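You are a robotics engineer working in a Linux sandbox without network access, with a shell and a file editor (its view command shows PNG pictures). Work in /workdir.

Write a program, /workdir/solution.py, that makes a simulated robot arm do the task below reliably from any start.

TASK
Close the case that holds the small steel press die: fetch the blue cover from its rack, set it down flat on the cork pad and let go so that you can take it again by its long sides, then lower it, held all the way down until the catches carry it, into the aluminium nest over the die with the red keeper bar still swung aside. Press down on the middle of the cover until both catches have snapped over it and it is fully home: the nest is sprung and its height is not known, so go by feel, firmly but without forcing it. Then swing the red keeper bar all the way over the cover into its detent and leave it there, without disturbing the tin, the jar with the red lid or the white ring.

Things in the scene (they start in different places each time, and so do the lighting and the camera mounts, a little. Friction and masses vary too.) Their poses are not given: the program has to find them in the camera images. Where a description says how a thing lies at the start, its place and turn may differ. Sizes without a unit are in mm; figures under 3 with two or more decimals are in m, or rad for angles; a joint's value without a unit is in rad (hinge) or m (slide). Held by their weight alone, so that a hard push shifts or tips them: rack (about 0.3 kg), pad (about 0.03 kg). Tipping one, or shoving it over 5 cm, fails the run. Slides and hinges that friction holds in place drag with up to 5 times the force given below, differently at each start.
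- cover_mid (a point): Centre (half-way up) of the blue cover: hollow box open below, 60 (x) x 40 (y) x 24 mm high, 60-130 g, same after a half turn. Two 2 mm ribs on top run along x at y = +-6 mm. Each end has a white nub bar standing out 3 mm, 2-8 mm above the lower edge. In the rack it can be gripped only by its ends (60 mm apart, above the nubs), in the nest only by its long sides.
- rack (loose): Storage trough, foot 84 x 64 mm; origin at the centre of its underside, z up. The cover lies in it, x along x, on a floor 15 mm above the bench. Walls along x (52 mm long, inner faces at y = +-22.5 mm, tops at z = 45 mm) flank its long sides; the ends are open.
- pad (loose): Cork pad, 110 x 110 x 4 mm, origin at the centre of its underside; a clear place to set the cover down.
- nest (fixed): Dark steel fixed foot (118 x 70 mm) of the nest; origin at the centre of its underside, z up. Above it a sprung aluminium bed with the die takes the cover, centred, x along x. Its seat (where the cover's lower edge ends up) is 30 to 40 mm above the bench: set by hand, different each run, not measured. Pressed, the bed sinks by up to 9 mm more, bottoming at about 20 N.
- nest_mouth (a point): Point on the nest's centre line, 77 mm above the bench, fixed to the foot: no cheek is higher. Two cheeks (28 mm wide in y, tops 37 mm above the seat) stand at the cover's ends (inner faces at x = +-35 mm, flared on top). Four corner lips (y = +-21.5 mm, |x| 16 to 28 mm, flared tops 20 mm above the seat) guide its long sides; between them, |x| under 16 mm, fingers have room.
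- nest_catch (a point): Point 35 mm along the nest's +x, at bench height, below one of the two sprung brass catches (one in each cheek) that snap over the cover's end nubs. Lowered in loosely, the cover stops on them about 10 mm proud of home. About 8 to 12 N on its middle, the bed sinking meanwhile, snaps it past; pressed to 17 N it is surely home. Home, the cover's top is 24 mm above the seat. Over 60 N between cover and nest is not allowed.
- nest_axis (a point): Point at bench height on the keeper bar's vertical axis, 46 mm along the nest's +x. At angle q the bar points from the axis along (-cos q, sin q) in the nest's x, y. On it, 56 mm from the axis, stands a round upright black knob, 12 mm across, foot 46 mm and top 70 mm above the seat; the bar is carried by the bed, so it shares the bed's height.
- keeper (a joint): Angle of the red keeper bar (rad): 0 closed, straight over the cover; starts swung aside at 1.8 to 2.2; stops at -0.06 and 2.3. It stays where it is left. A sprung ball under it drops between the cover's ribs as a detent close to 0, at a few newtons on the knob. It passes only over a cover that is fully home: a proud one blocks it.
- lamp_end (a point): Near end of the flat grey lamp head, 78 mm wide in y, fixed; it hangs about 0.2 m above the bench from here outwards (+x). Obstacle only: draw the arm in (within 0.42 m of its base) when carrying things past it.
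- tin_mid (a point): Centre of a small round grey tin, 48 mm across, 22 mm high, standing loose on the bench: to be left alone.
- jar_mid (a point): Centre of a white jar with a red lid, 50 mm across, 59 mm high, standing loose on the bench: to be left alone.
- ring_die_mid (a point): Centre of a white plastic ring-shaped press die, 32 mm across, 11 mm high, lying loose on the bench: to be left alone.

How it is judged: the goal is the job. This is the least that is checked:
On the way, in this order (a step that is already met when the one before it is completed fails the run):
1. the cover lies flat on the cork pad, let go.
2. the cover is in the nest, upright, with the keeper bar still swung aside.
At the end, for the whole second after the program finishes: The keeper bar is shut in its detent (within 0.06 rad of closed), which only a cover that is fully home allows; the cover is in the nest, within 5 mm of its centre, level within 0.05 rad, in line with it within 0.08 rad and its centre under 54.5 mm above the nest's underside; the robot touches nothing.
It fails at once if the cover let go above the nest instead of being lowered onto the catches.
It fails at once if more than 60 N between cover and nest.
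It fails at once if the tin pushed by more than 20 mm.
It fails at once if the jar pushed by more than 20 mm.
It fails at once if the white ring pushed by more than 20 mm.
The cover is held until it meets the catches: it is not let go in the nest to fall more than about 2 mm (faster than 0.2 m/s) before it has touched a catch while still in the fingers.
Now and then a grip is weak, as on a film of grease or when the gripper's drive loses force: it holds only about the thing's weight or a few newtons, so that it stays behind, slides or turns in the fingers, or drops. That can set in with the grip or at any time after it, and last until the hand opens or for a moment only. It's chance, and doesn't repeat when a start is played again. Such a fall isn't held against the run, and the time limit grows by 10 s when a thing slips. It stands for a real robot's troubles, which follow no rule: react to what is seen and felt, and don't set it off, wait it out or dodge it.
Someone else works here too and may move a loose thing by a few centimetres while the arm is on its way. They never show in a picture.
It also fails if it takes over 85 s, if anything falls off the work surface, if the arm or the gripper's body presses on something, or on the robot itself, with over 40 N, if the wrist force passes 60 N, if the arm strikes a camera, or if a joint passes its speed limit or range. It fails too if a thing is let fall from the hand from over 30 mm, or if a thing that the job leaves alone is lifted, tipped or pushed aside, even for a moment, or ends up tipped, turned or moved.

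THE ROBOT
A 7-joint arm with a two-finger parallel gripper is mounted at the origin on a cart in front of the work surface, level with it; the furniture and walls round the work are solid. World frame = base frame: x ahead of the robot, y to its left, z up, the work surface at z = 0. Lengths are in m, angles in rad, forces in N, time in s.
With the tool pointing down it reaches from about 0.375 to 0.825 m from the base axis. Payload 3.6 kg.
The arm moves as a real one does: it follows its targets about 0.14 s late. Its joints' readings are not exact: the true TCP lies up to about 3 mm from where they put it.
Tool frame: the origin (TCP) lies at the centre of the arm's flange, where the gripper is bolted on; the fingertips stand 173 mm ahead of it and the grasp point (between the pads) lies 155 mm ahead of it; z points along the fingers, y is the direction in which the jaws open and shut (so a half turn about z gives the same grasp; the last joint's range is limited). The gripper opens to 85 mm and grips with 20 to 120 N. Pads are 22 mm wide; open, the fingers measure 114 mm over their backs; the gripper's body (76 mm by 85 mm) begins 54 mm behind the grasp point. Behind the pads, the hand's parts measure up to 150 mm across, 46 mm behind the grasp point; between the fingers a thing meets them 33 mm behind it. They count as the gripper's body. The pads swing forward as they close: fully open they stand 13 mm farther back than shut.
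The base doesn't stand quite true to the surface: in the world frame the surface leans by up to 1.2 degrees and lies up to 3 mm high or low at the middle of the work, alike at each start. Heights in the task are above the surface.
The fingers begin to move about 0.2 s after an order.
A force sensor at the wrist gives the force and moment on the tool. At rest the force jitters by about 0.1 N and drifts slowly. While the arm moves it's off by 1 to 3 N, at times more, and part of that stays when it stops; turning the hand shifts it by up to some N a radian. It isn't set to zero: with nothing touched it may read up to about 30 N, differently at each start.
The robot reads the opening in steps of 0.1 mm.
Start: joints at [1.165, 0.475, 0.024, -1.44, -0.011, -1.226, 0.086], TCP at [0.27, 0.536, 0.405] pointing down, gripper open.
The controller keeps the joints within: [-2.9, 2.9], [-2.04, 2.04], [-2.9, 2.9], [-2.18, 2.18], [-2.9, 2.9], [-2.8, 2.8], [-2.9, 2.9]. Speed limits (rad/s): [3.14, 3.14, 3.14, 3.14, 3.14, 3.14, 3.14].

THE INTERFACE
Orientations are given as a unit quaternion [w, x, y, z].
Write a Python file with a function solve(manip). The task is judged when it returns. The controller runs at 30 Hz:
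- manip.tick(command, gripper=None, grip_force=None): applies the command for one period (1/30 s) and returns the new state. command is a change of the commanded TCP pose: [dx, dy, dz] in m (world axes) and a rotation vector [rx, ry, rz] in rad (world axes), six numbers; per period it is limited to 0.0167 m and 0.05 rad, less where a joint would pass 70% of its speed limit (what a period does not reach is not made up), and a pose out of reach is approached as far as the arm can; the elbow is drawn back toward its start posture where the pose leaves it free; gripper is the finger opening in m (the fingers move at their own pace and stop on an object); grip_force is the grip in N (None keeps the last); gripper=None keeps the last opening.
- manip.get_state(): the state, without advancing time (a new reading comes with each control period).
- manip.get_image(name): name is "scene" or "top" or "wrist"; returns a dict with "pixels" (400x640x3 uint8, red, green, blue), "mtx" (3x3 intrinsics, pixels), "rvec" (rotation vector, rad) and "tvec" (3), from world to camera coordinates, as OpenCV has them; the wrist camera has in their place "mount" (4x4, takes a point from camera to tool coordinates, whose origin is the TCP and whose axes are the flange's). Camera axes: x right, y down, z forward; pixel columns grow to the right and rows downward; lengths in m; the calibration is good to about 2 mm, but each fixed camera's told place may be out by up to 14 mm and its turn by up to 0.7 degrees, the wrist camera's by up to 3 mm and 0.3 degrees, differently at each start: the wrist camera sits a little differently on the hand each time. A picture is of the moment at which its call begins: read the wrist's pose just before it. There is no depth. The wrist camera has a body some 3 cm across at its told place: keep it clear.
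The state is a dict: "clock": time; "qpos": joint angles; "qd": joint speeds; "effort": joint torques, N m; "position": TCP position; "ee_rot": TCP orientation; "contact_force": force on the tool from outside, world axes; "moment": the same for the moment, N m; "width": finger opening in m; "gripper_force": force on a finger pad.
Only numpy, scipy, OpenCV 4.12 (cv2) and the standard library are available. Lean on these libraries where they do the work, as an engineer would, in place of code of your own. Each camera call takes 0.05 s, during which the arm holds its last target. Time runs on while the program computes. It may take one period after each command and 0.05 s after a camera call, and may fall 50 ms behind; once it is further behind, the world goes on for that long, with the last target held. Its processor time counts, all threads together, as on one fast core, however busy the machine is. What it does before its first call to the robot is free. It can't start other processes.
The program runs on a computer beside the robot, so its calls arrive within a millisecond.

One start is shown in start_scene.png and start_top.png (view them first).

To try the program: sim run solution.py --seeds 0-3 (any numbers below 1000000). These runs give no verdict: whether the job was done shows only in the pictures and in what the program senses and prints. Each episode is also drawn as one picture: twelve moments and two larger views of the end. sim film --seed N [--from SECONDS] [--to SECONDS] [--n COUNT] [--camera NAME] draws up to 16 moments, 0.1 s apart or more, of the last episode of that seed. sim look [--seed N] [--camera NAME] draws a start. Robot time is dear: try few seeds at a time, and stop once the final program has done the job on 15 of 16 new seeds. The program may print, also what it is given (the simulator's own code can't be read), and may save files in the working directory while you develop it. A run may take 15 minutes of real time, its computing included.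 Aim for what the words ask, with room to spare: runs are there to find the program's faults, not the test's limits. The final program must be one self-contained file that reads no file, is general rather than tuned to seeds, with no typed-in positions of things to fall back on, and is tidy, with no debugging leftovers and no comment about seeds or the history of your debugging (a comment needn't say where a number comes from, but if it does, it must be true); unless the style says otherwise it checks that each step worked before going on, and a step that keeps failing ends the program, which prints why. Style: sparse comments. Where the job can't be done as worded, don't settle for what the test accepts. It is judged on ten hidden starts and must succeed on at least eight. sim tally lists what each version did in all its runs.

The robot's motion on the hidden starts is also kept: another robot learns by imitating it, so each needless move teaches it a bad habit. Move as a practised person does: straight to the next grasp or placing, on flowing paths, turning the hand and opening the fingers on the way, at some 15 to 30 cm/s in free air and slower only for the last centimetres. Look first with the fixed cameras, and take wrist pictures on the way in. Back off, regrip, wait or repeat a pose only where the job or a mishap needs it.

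View /workdir/start_scene.png

View /workdir/start_top.png

```bash
cd /workdir; ls -la; sim --help; which sim; python3 --version; nproc
```

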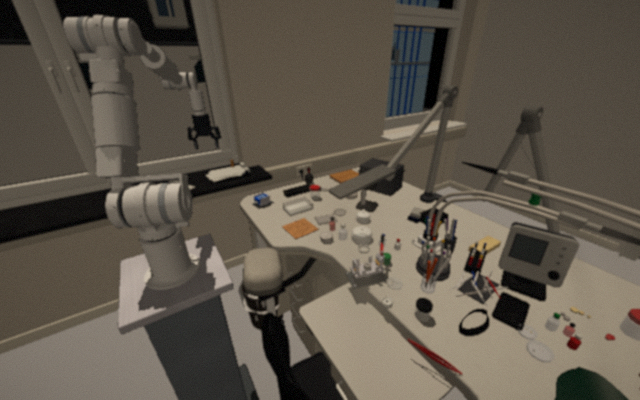

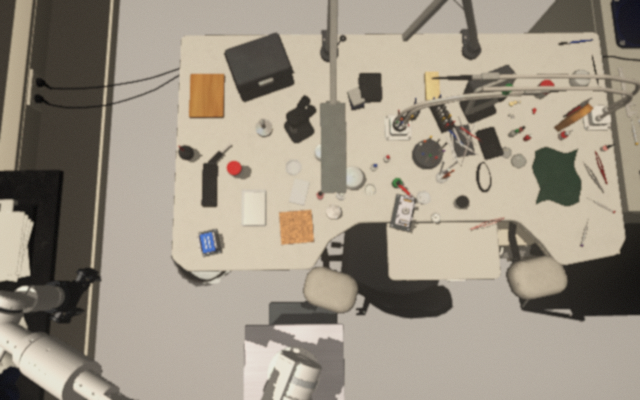

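```text
total 764
drwxr-xr-x  3 agent agent   4096 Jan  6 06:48 .
drwxr-xr-x 23 root  root    4096 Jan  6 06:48 ..
drwxr-xr-x  2 agent agent   4096 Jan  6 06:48 pics
-rw-r--r--  1 agent agent 414708 Jan  1  1970 start_scene.png
-rw-r--r--  1 agent agent 351632 Jan  1  1970 start_top.png
usage: sim [-h] {run,look,film,tally} ...

positional arguments:
  {run,look,film,tally}

options:
  -h, --help            show this help message and exit
/bin/sim
Python 3.13.15
4
```

```bash
cd /workdir; ls pics; for c in run look film tally; do sim $c --help; done; sim look --seed 0 --camera top; sim look --seed 1 --camera top;  sim look --seed 0 --camera wrist; ls pics; python3 -c "import cv2,scipy,numpy;print(cv2.__version__,scipy.__version__,numpy.__version__)"; python3 -c "import matplotlib"; python3 -c "import PIL"
```

```text
usage: sim run [-h] [--seeds SEEDS] [--film] program

positional arguments:
  program

options:
  -h, --help     show this help message and exit
  --seeds SEEDS
  --film
usage: sim look [-h] [--seed SEED] [--camera CAMERA]

options:
  -h, --help       show this help message and exit
  --seed SEED
  --camera CAMERA
usage: sim film [-h] [--seed SEED] [--from START] [--to STOP] [--n N]
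                [--camera CAMERA]

options:
  -h, --help       show this help message and exit
  --seed SEED
  --from START
  --to STOP
  --n N
  --camera CAMERA
usage: sim tally [-h] [program]

positional arguments:
  program

options:
  -h, --help  show this help message and exit
picture: /workdir/pics/look_1.png
picture: /workdir/pics/look_2.png
picture: /workdir/pics/look_3.png
look_1.png
look_2.png
look_3.png
4.12.0 1.16.1 2.3.5
Traceback (most recent call last):
  File "<string>", line 1, in <module>
    import matplotlib
ModuleNotFoundError: No module named 'matplotlib'
```

View /workdir/pics/look_1.png

View /workdir/pics/look_2.png

View /workdir/pics/look_3.png

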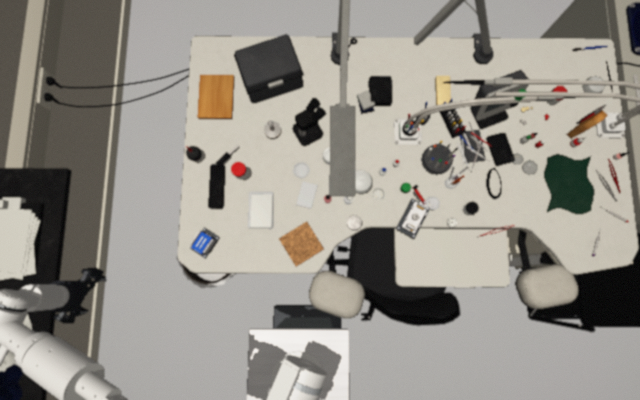

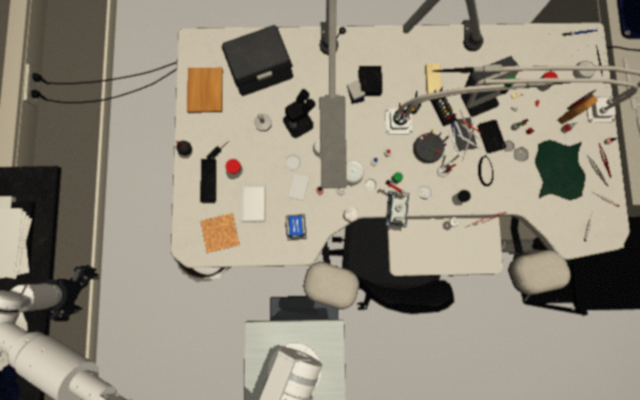

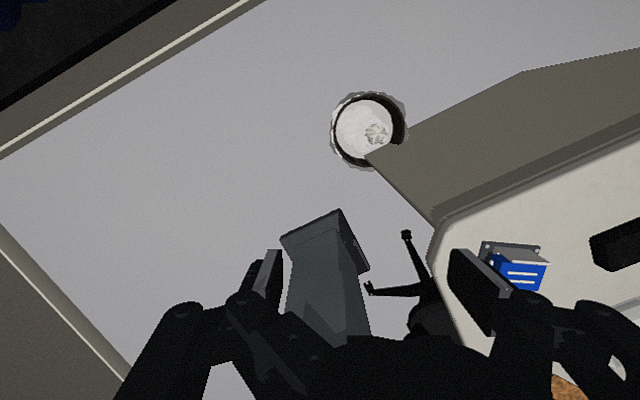

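```bash
cd /workdir; mkdir -p dev data; cat > dev/dump.py <<'E'
import numpy as np, pickle, time, os
def solve(m):
    s=m.get_state()
    d={'s':s}
    for n in ('top','scene','wrist'):
        d[n]=m.get_image(n)
    d['top2']=m.get_image('top')
    fn='/workdir/data/start_%d.pkl'%(time.time()*1000)
    pickle.dump(d,open(fn,'wb'))
    np.set_printoptions(precision=4,suppress=True)
    print(fn,s)
    for n in ('top','scene','wrist'): print(n,{k:v for k,v in d[n].items() if k!='pixels'})
E
time sim run dev/dump.py --seeds 0-5; ls data pics
```

```text
seed 0: ran (1.5 s)
  peaks (forces smoothed over 0.04 s; joint_speed as a share of its limit): {'wrist_N': 0.12, 'joint_speed': 0.0}
  printed:
    /workdir/data/start_1799218164248.pkl {'clock': 0.0, 'qpos': array([ 1.1684,  0.4793,  0.0265, -1.4404, -0.0082, -1.224 ,  0.0846]), 'qd': array([-0.0033, -0.0002, -0.002 ,  0.001 , -0.0002,  0.0013, -0.0001]), 'effort': array([ -0.2013, -37.383 ,  -2.3563,  18.8341,  -1.2241,   0.0361,
             0.0216]), 'position': array([0.2668, 0.5385, 0.402 ]), 'ee_rot': array([-0.0012,  0.8498,  0.5272, -0.0021]), 'contact_force': array([  6.0871,  11.7998, -19.7712]), 'moment': array([ 0.2706, -0.3518, -0.1278]), 'gripper_force': 0.0, 'width': 0.085455}
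    top {'mtx': array([[430.8562,   0.    , 322.2051],
           [  0.    , 430.8562, 201.0866],
           [  0.    ,   0.    ,   1.    ]]), 'rvec': array([ 2.1208, -2.13  ,  0.1678]), 'tvec': array([-0.0718,  0.5642,  1.3564])}
    scene {'mtx': array([[272.5137,   0.    , 322.0821],
           [  0.    , 272.5137, 199.0386],
           [  0.    ,   0.    ,   1.    ]]), 'rvec': array([ 1.9589, -0.5948,  0.3086]), 'tvec': array([-0.4908,  0.2276,  0.9304])}
    wrist {'mtx': array([[278.6685,   0.    , 320.8144],
           [  0.    , 278.6685, 198.7324],
           [  0.    ,   0.    ,   1.    ]]), 'mount': array([[ 0.0009, -0.9598, -0.2808,  0.0721],
           [ 1.    ,  0.0012, -0.0009, -0.0211],
           [ 0.0012, -0.2808,  0.9598,  0.0302],
           [ 0.    ,  0.    ,  0.    ,  1.    ]])}
seed 1: ran (1.5 s)
  peaks (forces smoothed over 0.04 s; joint_speed as a share of its limit): {'wrist_N': 0.12, 'joint_speed': 0.0}
  printed:
    /workdir/data/start_1799218164157.pkl {'clock': 0.0, 'qpos': array([ 1.1684,  0.4793,  0.0265, -1.4404, -0.0082, -1.224 ,  0.0846]), 'qd': array([-0.0031,  0.0002,  0.0001,  0.002 , -0.0001,  0.0005,  0.0003]), 'effort': array([ -0.1981, -37.3595,  -2.3451,  18.862 ,  -1.2032,   0.0451,
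             0.0213]), 'position': array([0.2668, 0.5385, 0.402 ]), 'ee_rot': array([-0.0012,  0.8498,  0.5272, -0.0021]), 'contact_force': array([  1.785 , -11.1775,  -5.0963]), 'moment': array([-0.1174,  0.0442, -0.148 ]), 'gripper_force': 0.0, 'width': 0.085455}
    top {'mtx': array([[430.8562,   0.    , 322.2051],
           [  0.    , 430.8562, 201.0866],
           [  0.    ,   0.    ,   1.    ]]), 'rvec': array([ 2.1158, -2.1588,  0.1409]), 'tvec': array([-0.0702,  0.5213,  1.3603])}
    scene {'mtx': array([[272.5137,   0.    , 322.0821],
           [  0.    , 272.5137, 199.0386],
           [  0.    ,   0.    ,   1.    ]]), 'rvec': array([ 1.9676, -0.5739,  0.3384]), 'tvec': array([-0.5135,  0.2221,  0.8973])}
    wrist {'mtx': array([[278.6685,   0.    , 320.8144],
           [  0.    , 278.6685, 198.7324],
           [  0.    ,   0.    ,   1.    ]]), 'mount': array([[ 0.0009, -0.9598, -0.2808,  0.0721],
           [ 1.    ,  0.0012, -0.0009, -0.0211],
           [ 0.0012, -0.2808,  0.9598,  0.0302],
           [ 0.    ,  0.    ,  0.    ,  1.    ]])}
seed 2: ran (1.5 s)
  peaks (forces smoothed over 0.04 s; joint_speed as a share of its limit): {'wrist_N': 0.12, 'joint_speed': 0.0}
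  printed:
    /workdir/data/start_1799218166807.pkl {'clock': 0.0, 'qpos': array([ 1.1684,  0.4793,  0.0265, -1.4404, -0.0082, -1.224 ,  0.0846]), 'qd': array([-0.0015,  0.0006, -0.0004,  0.0002, -0.0002, -0.0001, -0.0001]), 'effort': array([ -0.2017, -37.3811,  -2.3801,  18.8339,  -1.2177,   0.0377,
            -0.0037]), 'position': array([0.2668, 0.5385, 0.402 ]), 'ee_rot': array([-0.0012,  0.8497,  0.5272, -0.0021]), 'contact_force': array([ -0.4542,  -4.3182, -16.948 ]), 'moment': array([ 0.1746,  0.2189, -0.0612]), 'gripper_force': 0.0, 'width': 0.085455}
    top {'mtx': array([[430.8562,   0.    , 322.2051],
           [  0.    , 430.8562, 201.0866],
           [  0.    ,   0.    ,   1.    ]]), 'rvec': array([ 2.0868, -2.1559,  0.1569]), 'tvec': array([-0.0657,  0.5537,  1.3867])}
    scene {'mtx': array([[272.5137,   0.    , 322.0821],
           [  0.    , 272.5137, 199.0386],
           [  0.    ,   0.    ,   1.    ]]), 'rvec': array([ 1.9771, -0.5666,  0.3372]), 'tvec': array([-0.4963,  0.205 ,  0.927 ])}
    wrist {'mtx': array([[278.6685,   0.    , 320.8144],
           [  0.    , 278.6685, 198.7324],
           [  0.    ,   0.    ,   1.    ]]), 'mount': array([[ 0.0009, -0.9598, -0.2808,  0.0721],
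           [ 1.    ,  0.0012, -0.0009, -0.0211],
           [ 0.0012, -0.2808,  0.9598,  0.0302],
           [ 0.    ,  0.    ,  0.    ,  1.    ]])}
seed 3: ran (1.5 s)
  peaks (forces smoothed over 0.04 s; joint_speed as a share of its limit): {'wrist_N': 0.12, 'joint_speed': 0.0}
  printed:
    /workdir/data/start_1799218166974.pkl {'clock': 0.0, 'qpos': array([ 1.1684,  0.4793,  0.0265, -1.4404, -0.0082, -1.224 ,  0.0846]), 'qd': array([-0.0021,  0.0009, -0.0013,  0.0005, -0.0007, -0.001 , -0.0002]), 'effort': array([ -0.1779, -37.371 ,  -2.3679,  18.8125,  -1.2183,   0.0513,
             0.0262]), 'position': array([0.2668, 0.5385, 0.402 ]), 'ee_rot': array([-0.0012,  0.8498,  0.5272, -0.0021]), 'contact_force': array([ 5.5478, -0.0587,  0.4471]), 'moment': array([ 0.0007, -0.0752, -0.0391]), 'gripper_force': 0.0, 'width': 0.085455}
    top {'mtx': array([[430.8562,   0.    , 322.2051],
           [  0.    , 430.8562, 201.0866],
           [  0.    ,   0.    ,   1.    ]]), 'rvec': array([ 2.1197, -2.1481,  0.1491]), 'tvec': array([-0.0853,  0.5428,  1.3861])}
    scene {'mtx': array([[272.5137,   0.    , 322.0821],
           [  0.    , 272.5137, 199.0386],
           [  0.    ,   0.    ,   1.    ]]), 'rvec': array([ 1.987 , -0.5214,  0.3458]), 'tvec': array([-0.494 ,  0.2026,  0.9199])}
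    wrist {'mtx': array([[278.6685,   0.    , 320.8144],
           [  0.    , 278.6685, 198.7324],
           [  0.    ,   0.    ,   1.    ]]), 'mount': array([[ 0.0009, -0.9598, -0.2808,  0.0721],
           [ 1.    ,  0.0012, -0.0009, -0.0211],
           [ 0.0012, -0.2808,  0.9598,  0.0302],
           [ 0.    ,  0.    ,  0.    ,  1.    ]])}
seed 4: ran (1.5 s)
  peaks (forces smoothed over 0.04 s; joint_speed as a share of its limit): {'wrist_N': 0.12, 'joint_speed': 0.0}
  printed:
    /workdir/data/start_1799218175877.pkl {'clock': 0.0, 'qpos': array([ 1.1684,  0.4793,  0.0265, -1.4404, -0.0082, -1.224 ,  0.0846]), 'qd': array([-0.0025, -0.0002, -0.0016,  0.0013, -0.0003, -0.0006, -0.0002]), 'effort': array([ -0.1933, -37.4   ,  -2.3764,  18.8382,  -1.229 ,   0.0686,
            -0.0094]), 'position': array([0.2668, 0.5385, 0.402 ]), 'ee_rot': array([-0.0012,  0.8497,  0.5272, -0.0021]), 'contact_force': array([-13.766 ,  -1.1183,  -4.183 ]), 'moment': array([ 0.0191,  0.4221, -0.1524]), 'gripper_force': 0.0, 'width': 0.085455}
    top {'mtx': array([[430.8562,   0.    , 322.2051],
           [  0.    , 430.8562, 201.0866],
           [  0.    ,   0.    ,   1.    ]]), 'rvec': array([ 2.0843, -2.1672,  0.1737]), 'tvec': array([-0.0723,  0.5604,  1.3383])}
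    scene {'mtx': array([[272.5137,   0.    , 322.0821],
           [  0.    , 272.5137, 199.0386],
           [  0.    ,   0.    ,   1.    ]]), 'rvec': array([ 2.0061, -0.5784,  0.3316]), 'tvec': array([-0.5019,  0.2109,  0.9187])}
    wrist {'mtx': array([[278.6685,   0.    , 320.8144],
           [  0.    , 278.6685, 198.7324],
           [  0.    ,   0.    ,   1.    ]]), 'mount': array([[ 0.0009, -0.9598, -0.2808,  0.0721],
           [ 1.    ,  0.0012, -0.0009, -0.0211],
           [ 0.0012, -0.2808,  0.9598,  0.0302],
           [ 0.    ,  0.    ,  0.    ,  1.    ]])}
seed 5: ran (1.5 s)
  peaks (forces smoothed over 0.04 s; joint_speed as a share of its limit): {'wrist_N': 0.12, 'joint_speed': 0.0}
  printed:
    /workdir/data/start_1799218176142.pkl {'clock': 0.0, 'qpos': array([ 1.1684,  0.4793,  0.0265, -1.4404, -0.0082, -1.224 ,  0.0846]), 'qd': array([-0.0027, -0.0007, -0.0008,  0.001 , -0.0002, -0.0017, -0.0009]), 'effort': array([ -0.1835, -37.4057,  -2.355 ,  18.8017,  -1.2332,   0.0319,
             0.0312]), 'position': array([0.2668, 0.5385, 0.402 ]), 'ee_rot': array([-0.0012,  0.8497,  0.5272, -0.0021]), 'contact_force': array([  2.742 , -13.8942,  -2.7016]), 'moment': array([-0.8355, -0.2761,  0.581 ]), 'gripper_force': 0.0, 'width': 0.085455}
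    top {'mtx': array([[430.8562,   0.    , 322.2051],
           [  0.    , 430.8562, 201.0866],
           [  0.    ,   0.    ,   1.    ]]), 'rvec': array([ 2.0928, -2.1488,  0.1783]), 'tvec': array([-0.076 ,  0.5522,  1.3706])}
    scene {'mtx': array([[272.5137,   0.    , 322.0821],
           [  0.    , 272.5137, 199.0386],
           [  0.    ,   0.    ,   1.    ]]), 'rvec': array([ 1.9501, -0.5904,  0.3399]), 'tvec': array([-0.5033,  0.2457,  0.8869])}
    wrist {'mtx': array([[278.6685,   0.    , 320.8144],
           [  0.    , 278.6685, 198.7324],
           [  0.    ,   0.    ,   1.    ]]), 'mount': array([[ 0.0009, -0.9598, -0.2808,  0.0721],
           [ 1.    ,  0.0012, -0.0009, -0.0211],
           [ 0.0012, -0.2808,  0.9598,  0.0302],
           [ 0.    ,  0.    ,  0.    ,  1.    ]])}
6 run
data:
start_1799218164157.pkl
start_1799218164248.pkl
start_1799218166807.pkl
start_1799218166974.pkl
start_1799218175877.pkl
start_1799218176142.pkl

pics:
look_1.png
look_2.png
look_3.png

real	0m21.290s
user	0m0.034s
sys	0m0.012s
```

```bash
cd /workdir; cat > dev/ortho.py <<'E'
import pickle,glob,cv2,numpy as np
def ortho(im,x0,x1,y0,y1,z,res):
    xs=np.arange(x1,x0,-res); ys=np.arange(y1,y0,-res)
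    Y,X=np.meshgrid(ys,xs)
    P=np.stack([X,Y,np.full_like(X,z)],-1)
    R=cv2.Rodrigues(im['rvec'])[0]
    c=P@R.T+im['tvec']; u=c@im['mtx'].T; u=(u[...,:2]/u[...,2:]).astype(np.float32)
    return cv2.remap(im['pixels'],u[...,0],u[...,1],cv2.INTER_CUBIC)
if __name__=='__main__':
    out=[]
    for f in sorted(glob.glob('data/start_*.pkl')):
        d=pickle.load(open(f,'rb'))
        im=d['top'];R=cv2.Rodrigues(im['rvec'])[0];print(-R.T@im['tvec'])
        im=d['scene'];R=cv2.Rodrigues(im['rvec'])[0];print(-R.T@im['tvec'])
        o=ortho(d['top'],.25,.7,-.45,.45,0.0,.001).copy()
        for y in np.arange(-.4,.45,.1): cv2.putText(o,'%.1f'%y,(int((.45-y)*1000),445),0,.4,(255,255,0)); cv2.line(o,(int((.45-y)*1000),430),(int((.45-y)*1000),450),(255,255,0))
        for x in np.arange(.3,.7,.1): cv2.putText(o,'%.1f'%x,(0,int((.7-x)*1000)),0,.4,(255,0,0)); cv2.line(o,(0,int((.7-x)*1000)),(20,int((.7-x)*1000)),(255,0,0))
        out.append(o)
    cv2.imwrite('pics/o.png',np.vstack([np.hstack(out[i:i+2]) for i in (0,2,4)])[...,::-1])
E
python3 dev/ortho.py
```

View /workdir/pics/o.png

```text
[ 0.31401228 -0.10086226  1.42067169]
[ 0.0673713  -0.87334299  0.59248752]
[ 0.32413787 -0.0933654   1.43162138]
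[ 0.04774265 -0.89414176  0.59716242]
[ 0.30732368 -0.11281467  1.45829737]
[ 0.04051462 -0.88800726  0.59792589]
[ 0.32163838 -0.11263462  1.45151861]
[ 0.05267412 -0.87460333  0.60297511]
[ 0.31783809 -0.10370653  1.41372395]
[ 0.05832028 -0.86651188  0.62141939]
[ 0.29479312 -0.1054879   1.44607446]
[ 0.05846172 -0.86139614  0.59561602]
```

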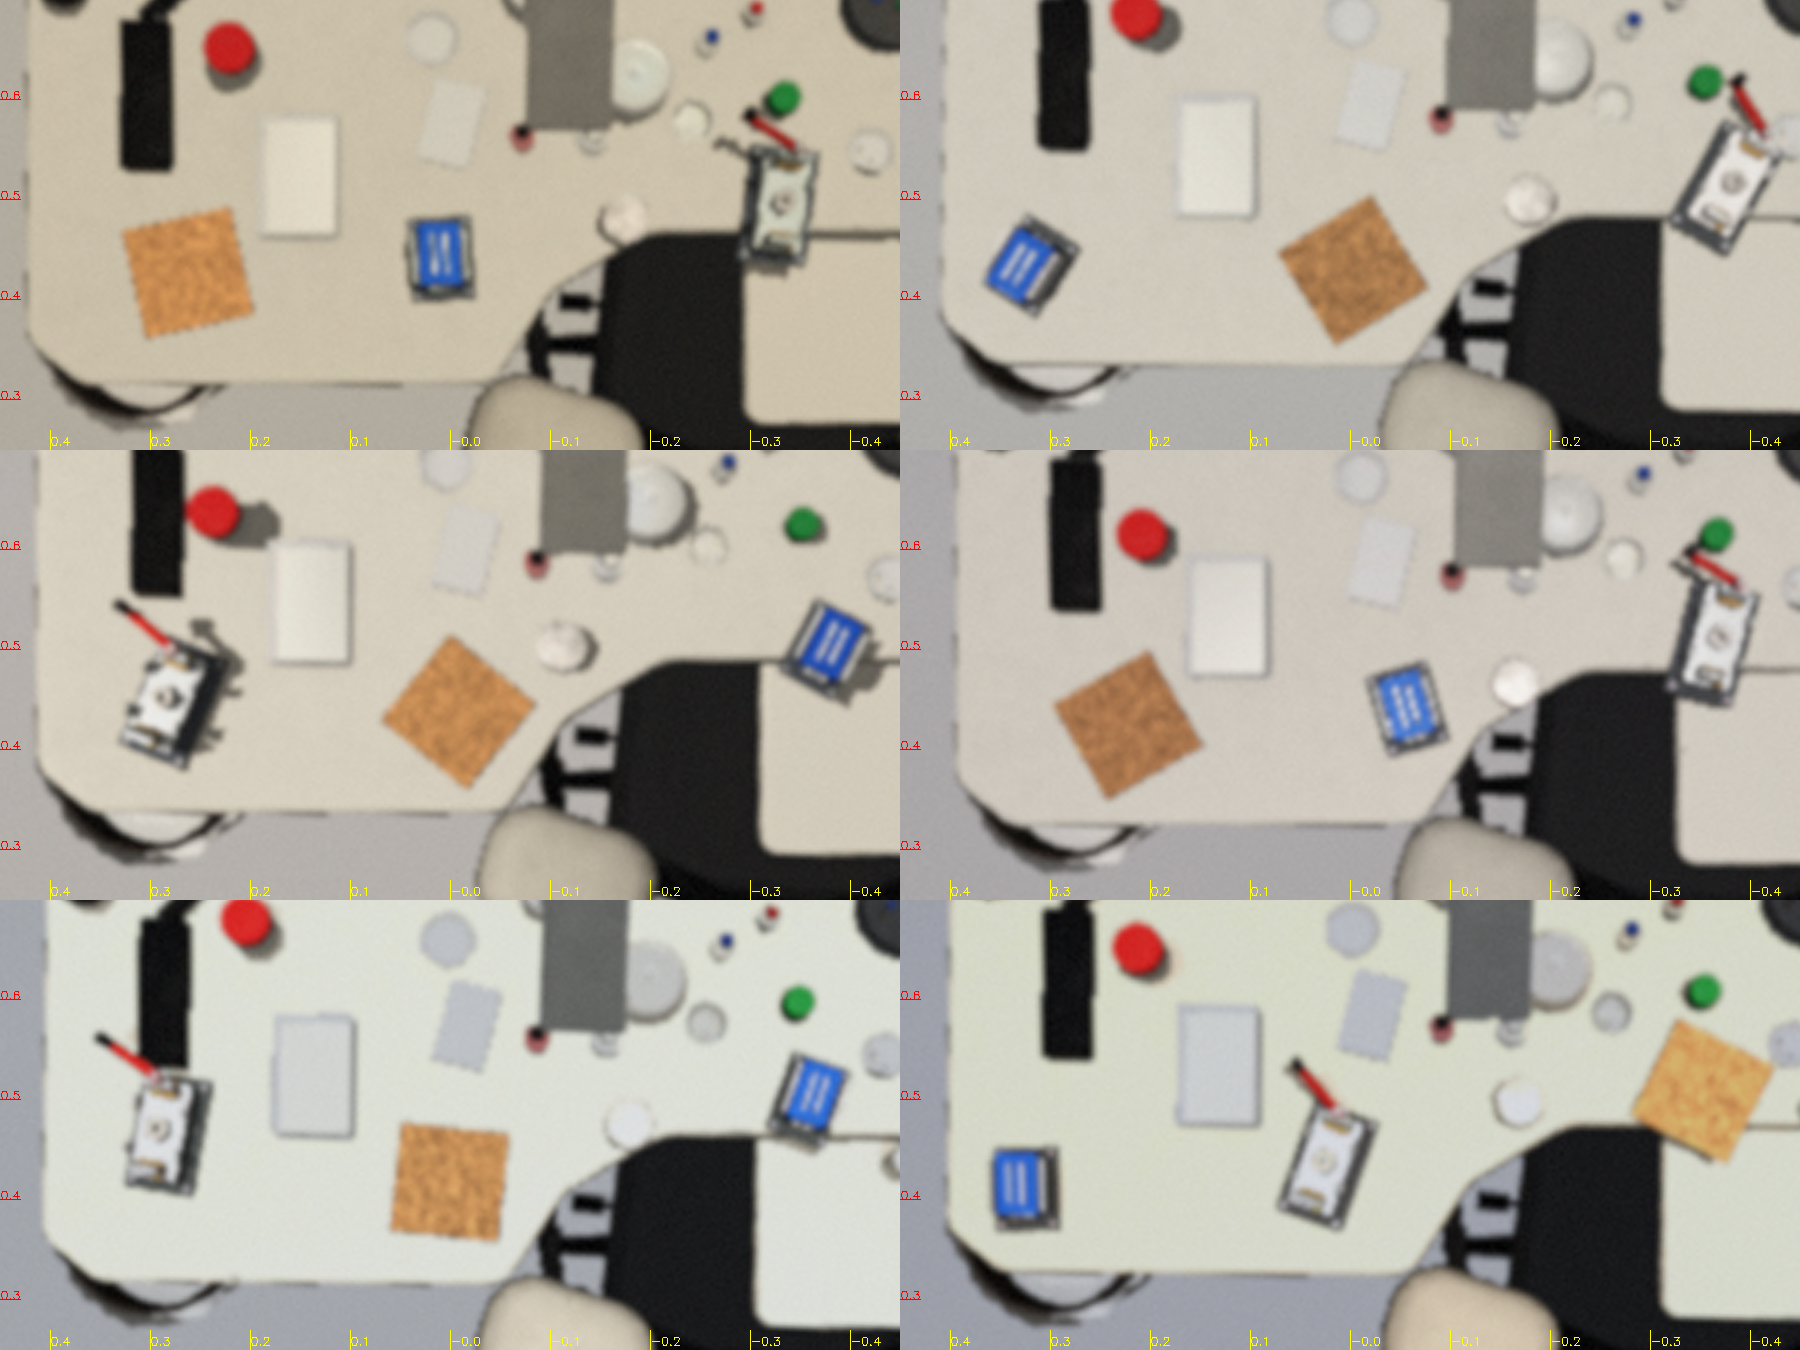

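```bash
cd /workdir; cat > dev/survey.py <<'E'
import numpy as np, pickle, time
from scipy.spatial.transform import Rotation as Rot
def down(yaw): return Rot.from_euler('z',yaw)*Rot.from_euler('x',np.pi)
def solve(m):
    s=m.get_state(); log=[]; ims=[]
    st={'p':s['position'].copy(),'R':Rot.from_quat(s['ee_rot'],scalar_first=True),'s':s}
    def snap(tag):
        s=m.get_state(); ims.append((tag,s,m.get_image('wrist')))
    def tick(p,R,g=None):
        s=m.tick(np.r_[p-st['p'],(R*st['R'].inv()).as_rotvec()],g); st.update(p=p,R=R,s=s); log.append((p,R.as_quat(),g,s))
    def go(p,yaw,g=None,v=.2,mid=False):
        p=np.array(p)+[0,0,.173]; p0=st['p']; R0=st['R']; rv=(down(np.radians(yaw))*R0.inv()).as_rotvec()
        n=int(30*max(np.linalg.norm(p-p0)/v,np.linalg.norm(rv)/.75,.4))
        for i in range(1,n+1):
            u=i/n; u=u*u*u*(10-15*u+6*u*u)
            tick(p0+(p-p0)*u,Rot.from_rotvec(rv*u)*R0,g)
            if mid and i==n//2: snap('moving')
        for i in range(15): tick(st['p'],st['R'],g)
        snap('still')
    top=m.get_image('top')
    go((.42,.30,.14),60,mid=True)
    go((.42,.30,.07),60)
    go((.42,.30,.07),0,mid=True)
    go((.42,.30,.07),-90)
    go((.42,.0,.12),0,mid=True)
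    for g in (.07,.06,.05,.04,.03,.015,0): go((.42,0,.12),0,g)
    go((.38,-.15,.16),0,.085)
    go((.44,-.36,.18),-20)
    go((.50,-.38,.14),-30)
    go((.50,-.38,.11),-30)
    go((.46,-.36,.11),-30)
    go((.50,-.38,.12),-120,mid=True)
    go((.53,-.36,.12),-140)
    go((.50,-.38,.12),40)
    pickle.dump(dict(log=log,ims=ims,top=top),open('/workdir/data/survey.pkl','wb'))
E
sim run dev/survey.py --seeds 0
python3 - <<'E'
import pickle,cv2,numpy as np
d=pickle.load(open('/workdir/data/survey.pkl','rb'))
I=[i[2]['pixels'] for i in d['ims']];print(len(I))
while len(I)%3: I.append(I[0]*0)
cv2.imwrite('pics/s1.png',np.vstack([np.hstack(I[i:i+3]) for i in range(0,12,3)])[...,::-1])
cv2.imwrite('pics/s2.png',np.vstack([np.hstack(I[i:i+3]) for i in range(12,len(I),3)])[...,::-1])
E
```

View /workdir/pics/s1.png

View /workdir/pics/s2.png

```text
seed 0: ran (32.45 s)
  peaks (forces smoothed over 0.04 s; joint_speed as a share of its limit): {'wrist_N': 2.41, 'joint_speed': 0.56}
seed 0 drawn, picture: /workdir/pics/film_7_0.png
1 run
24
```

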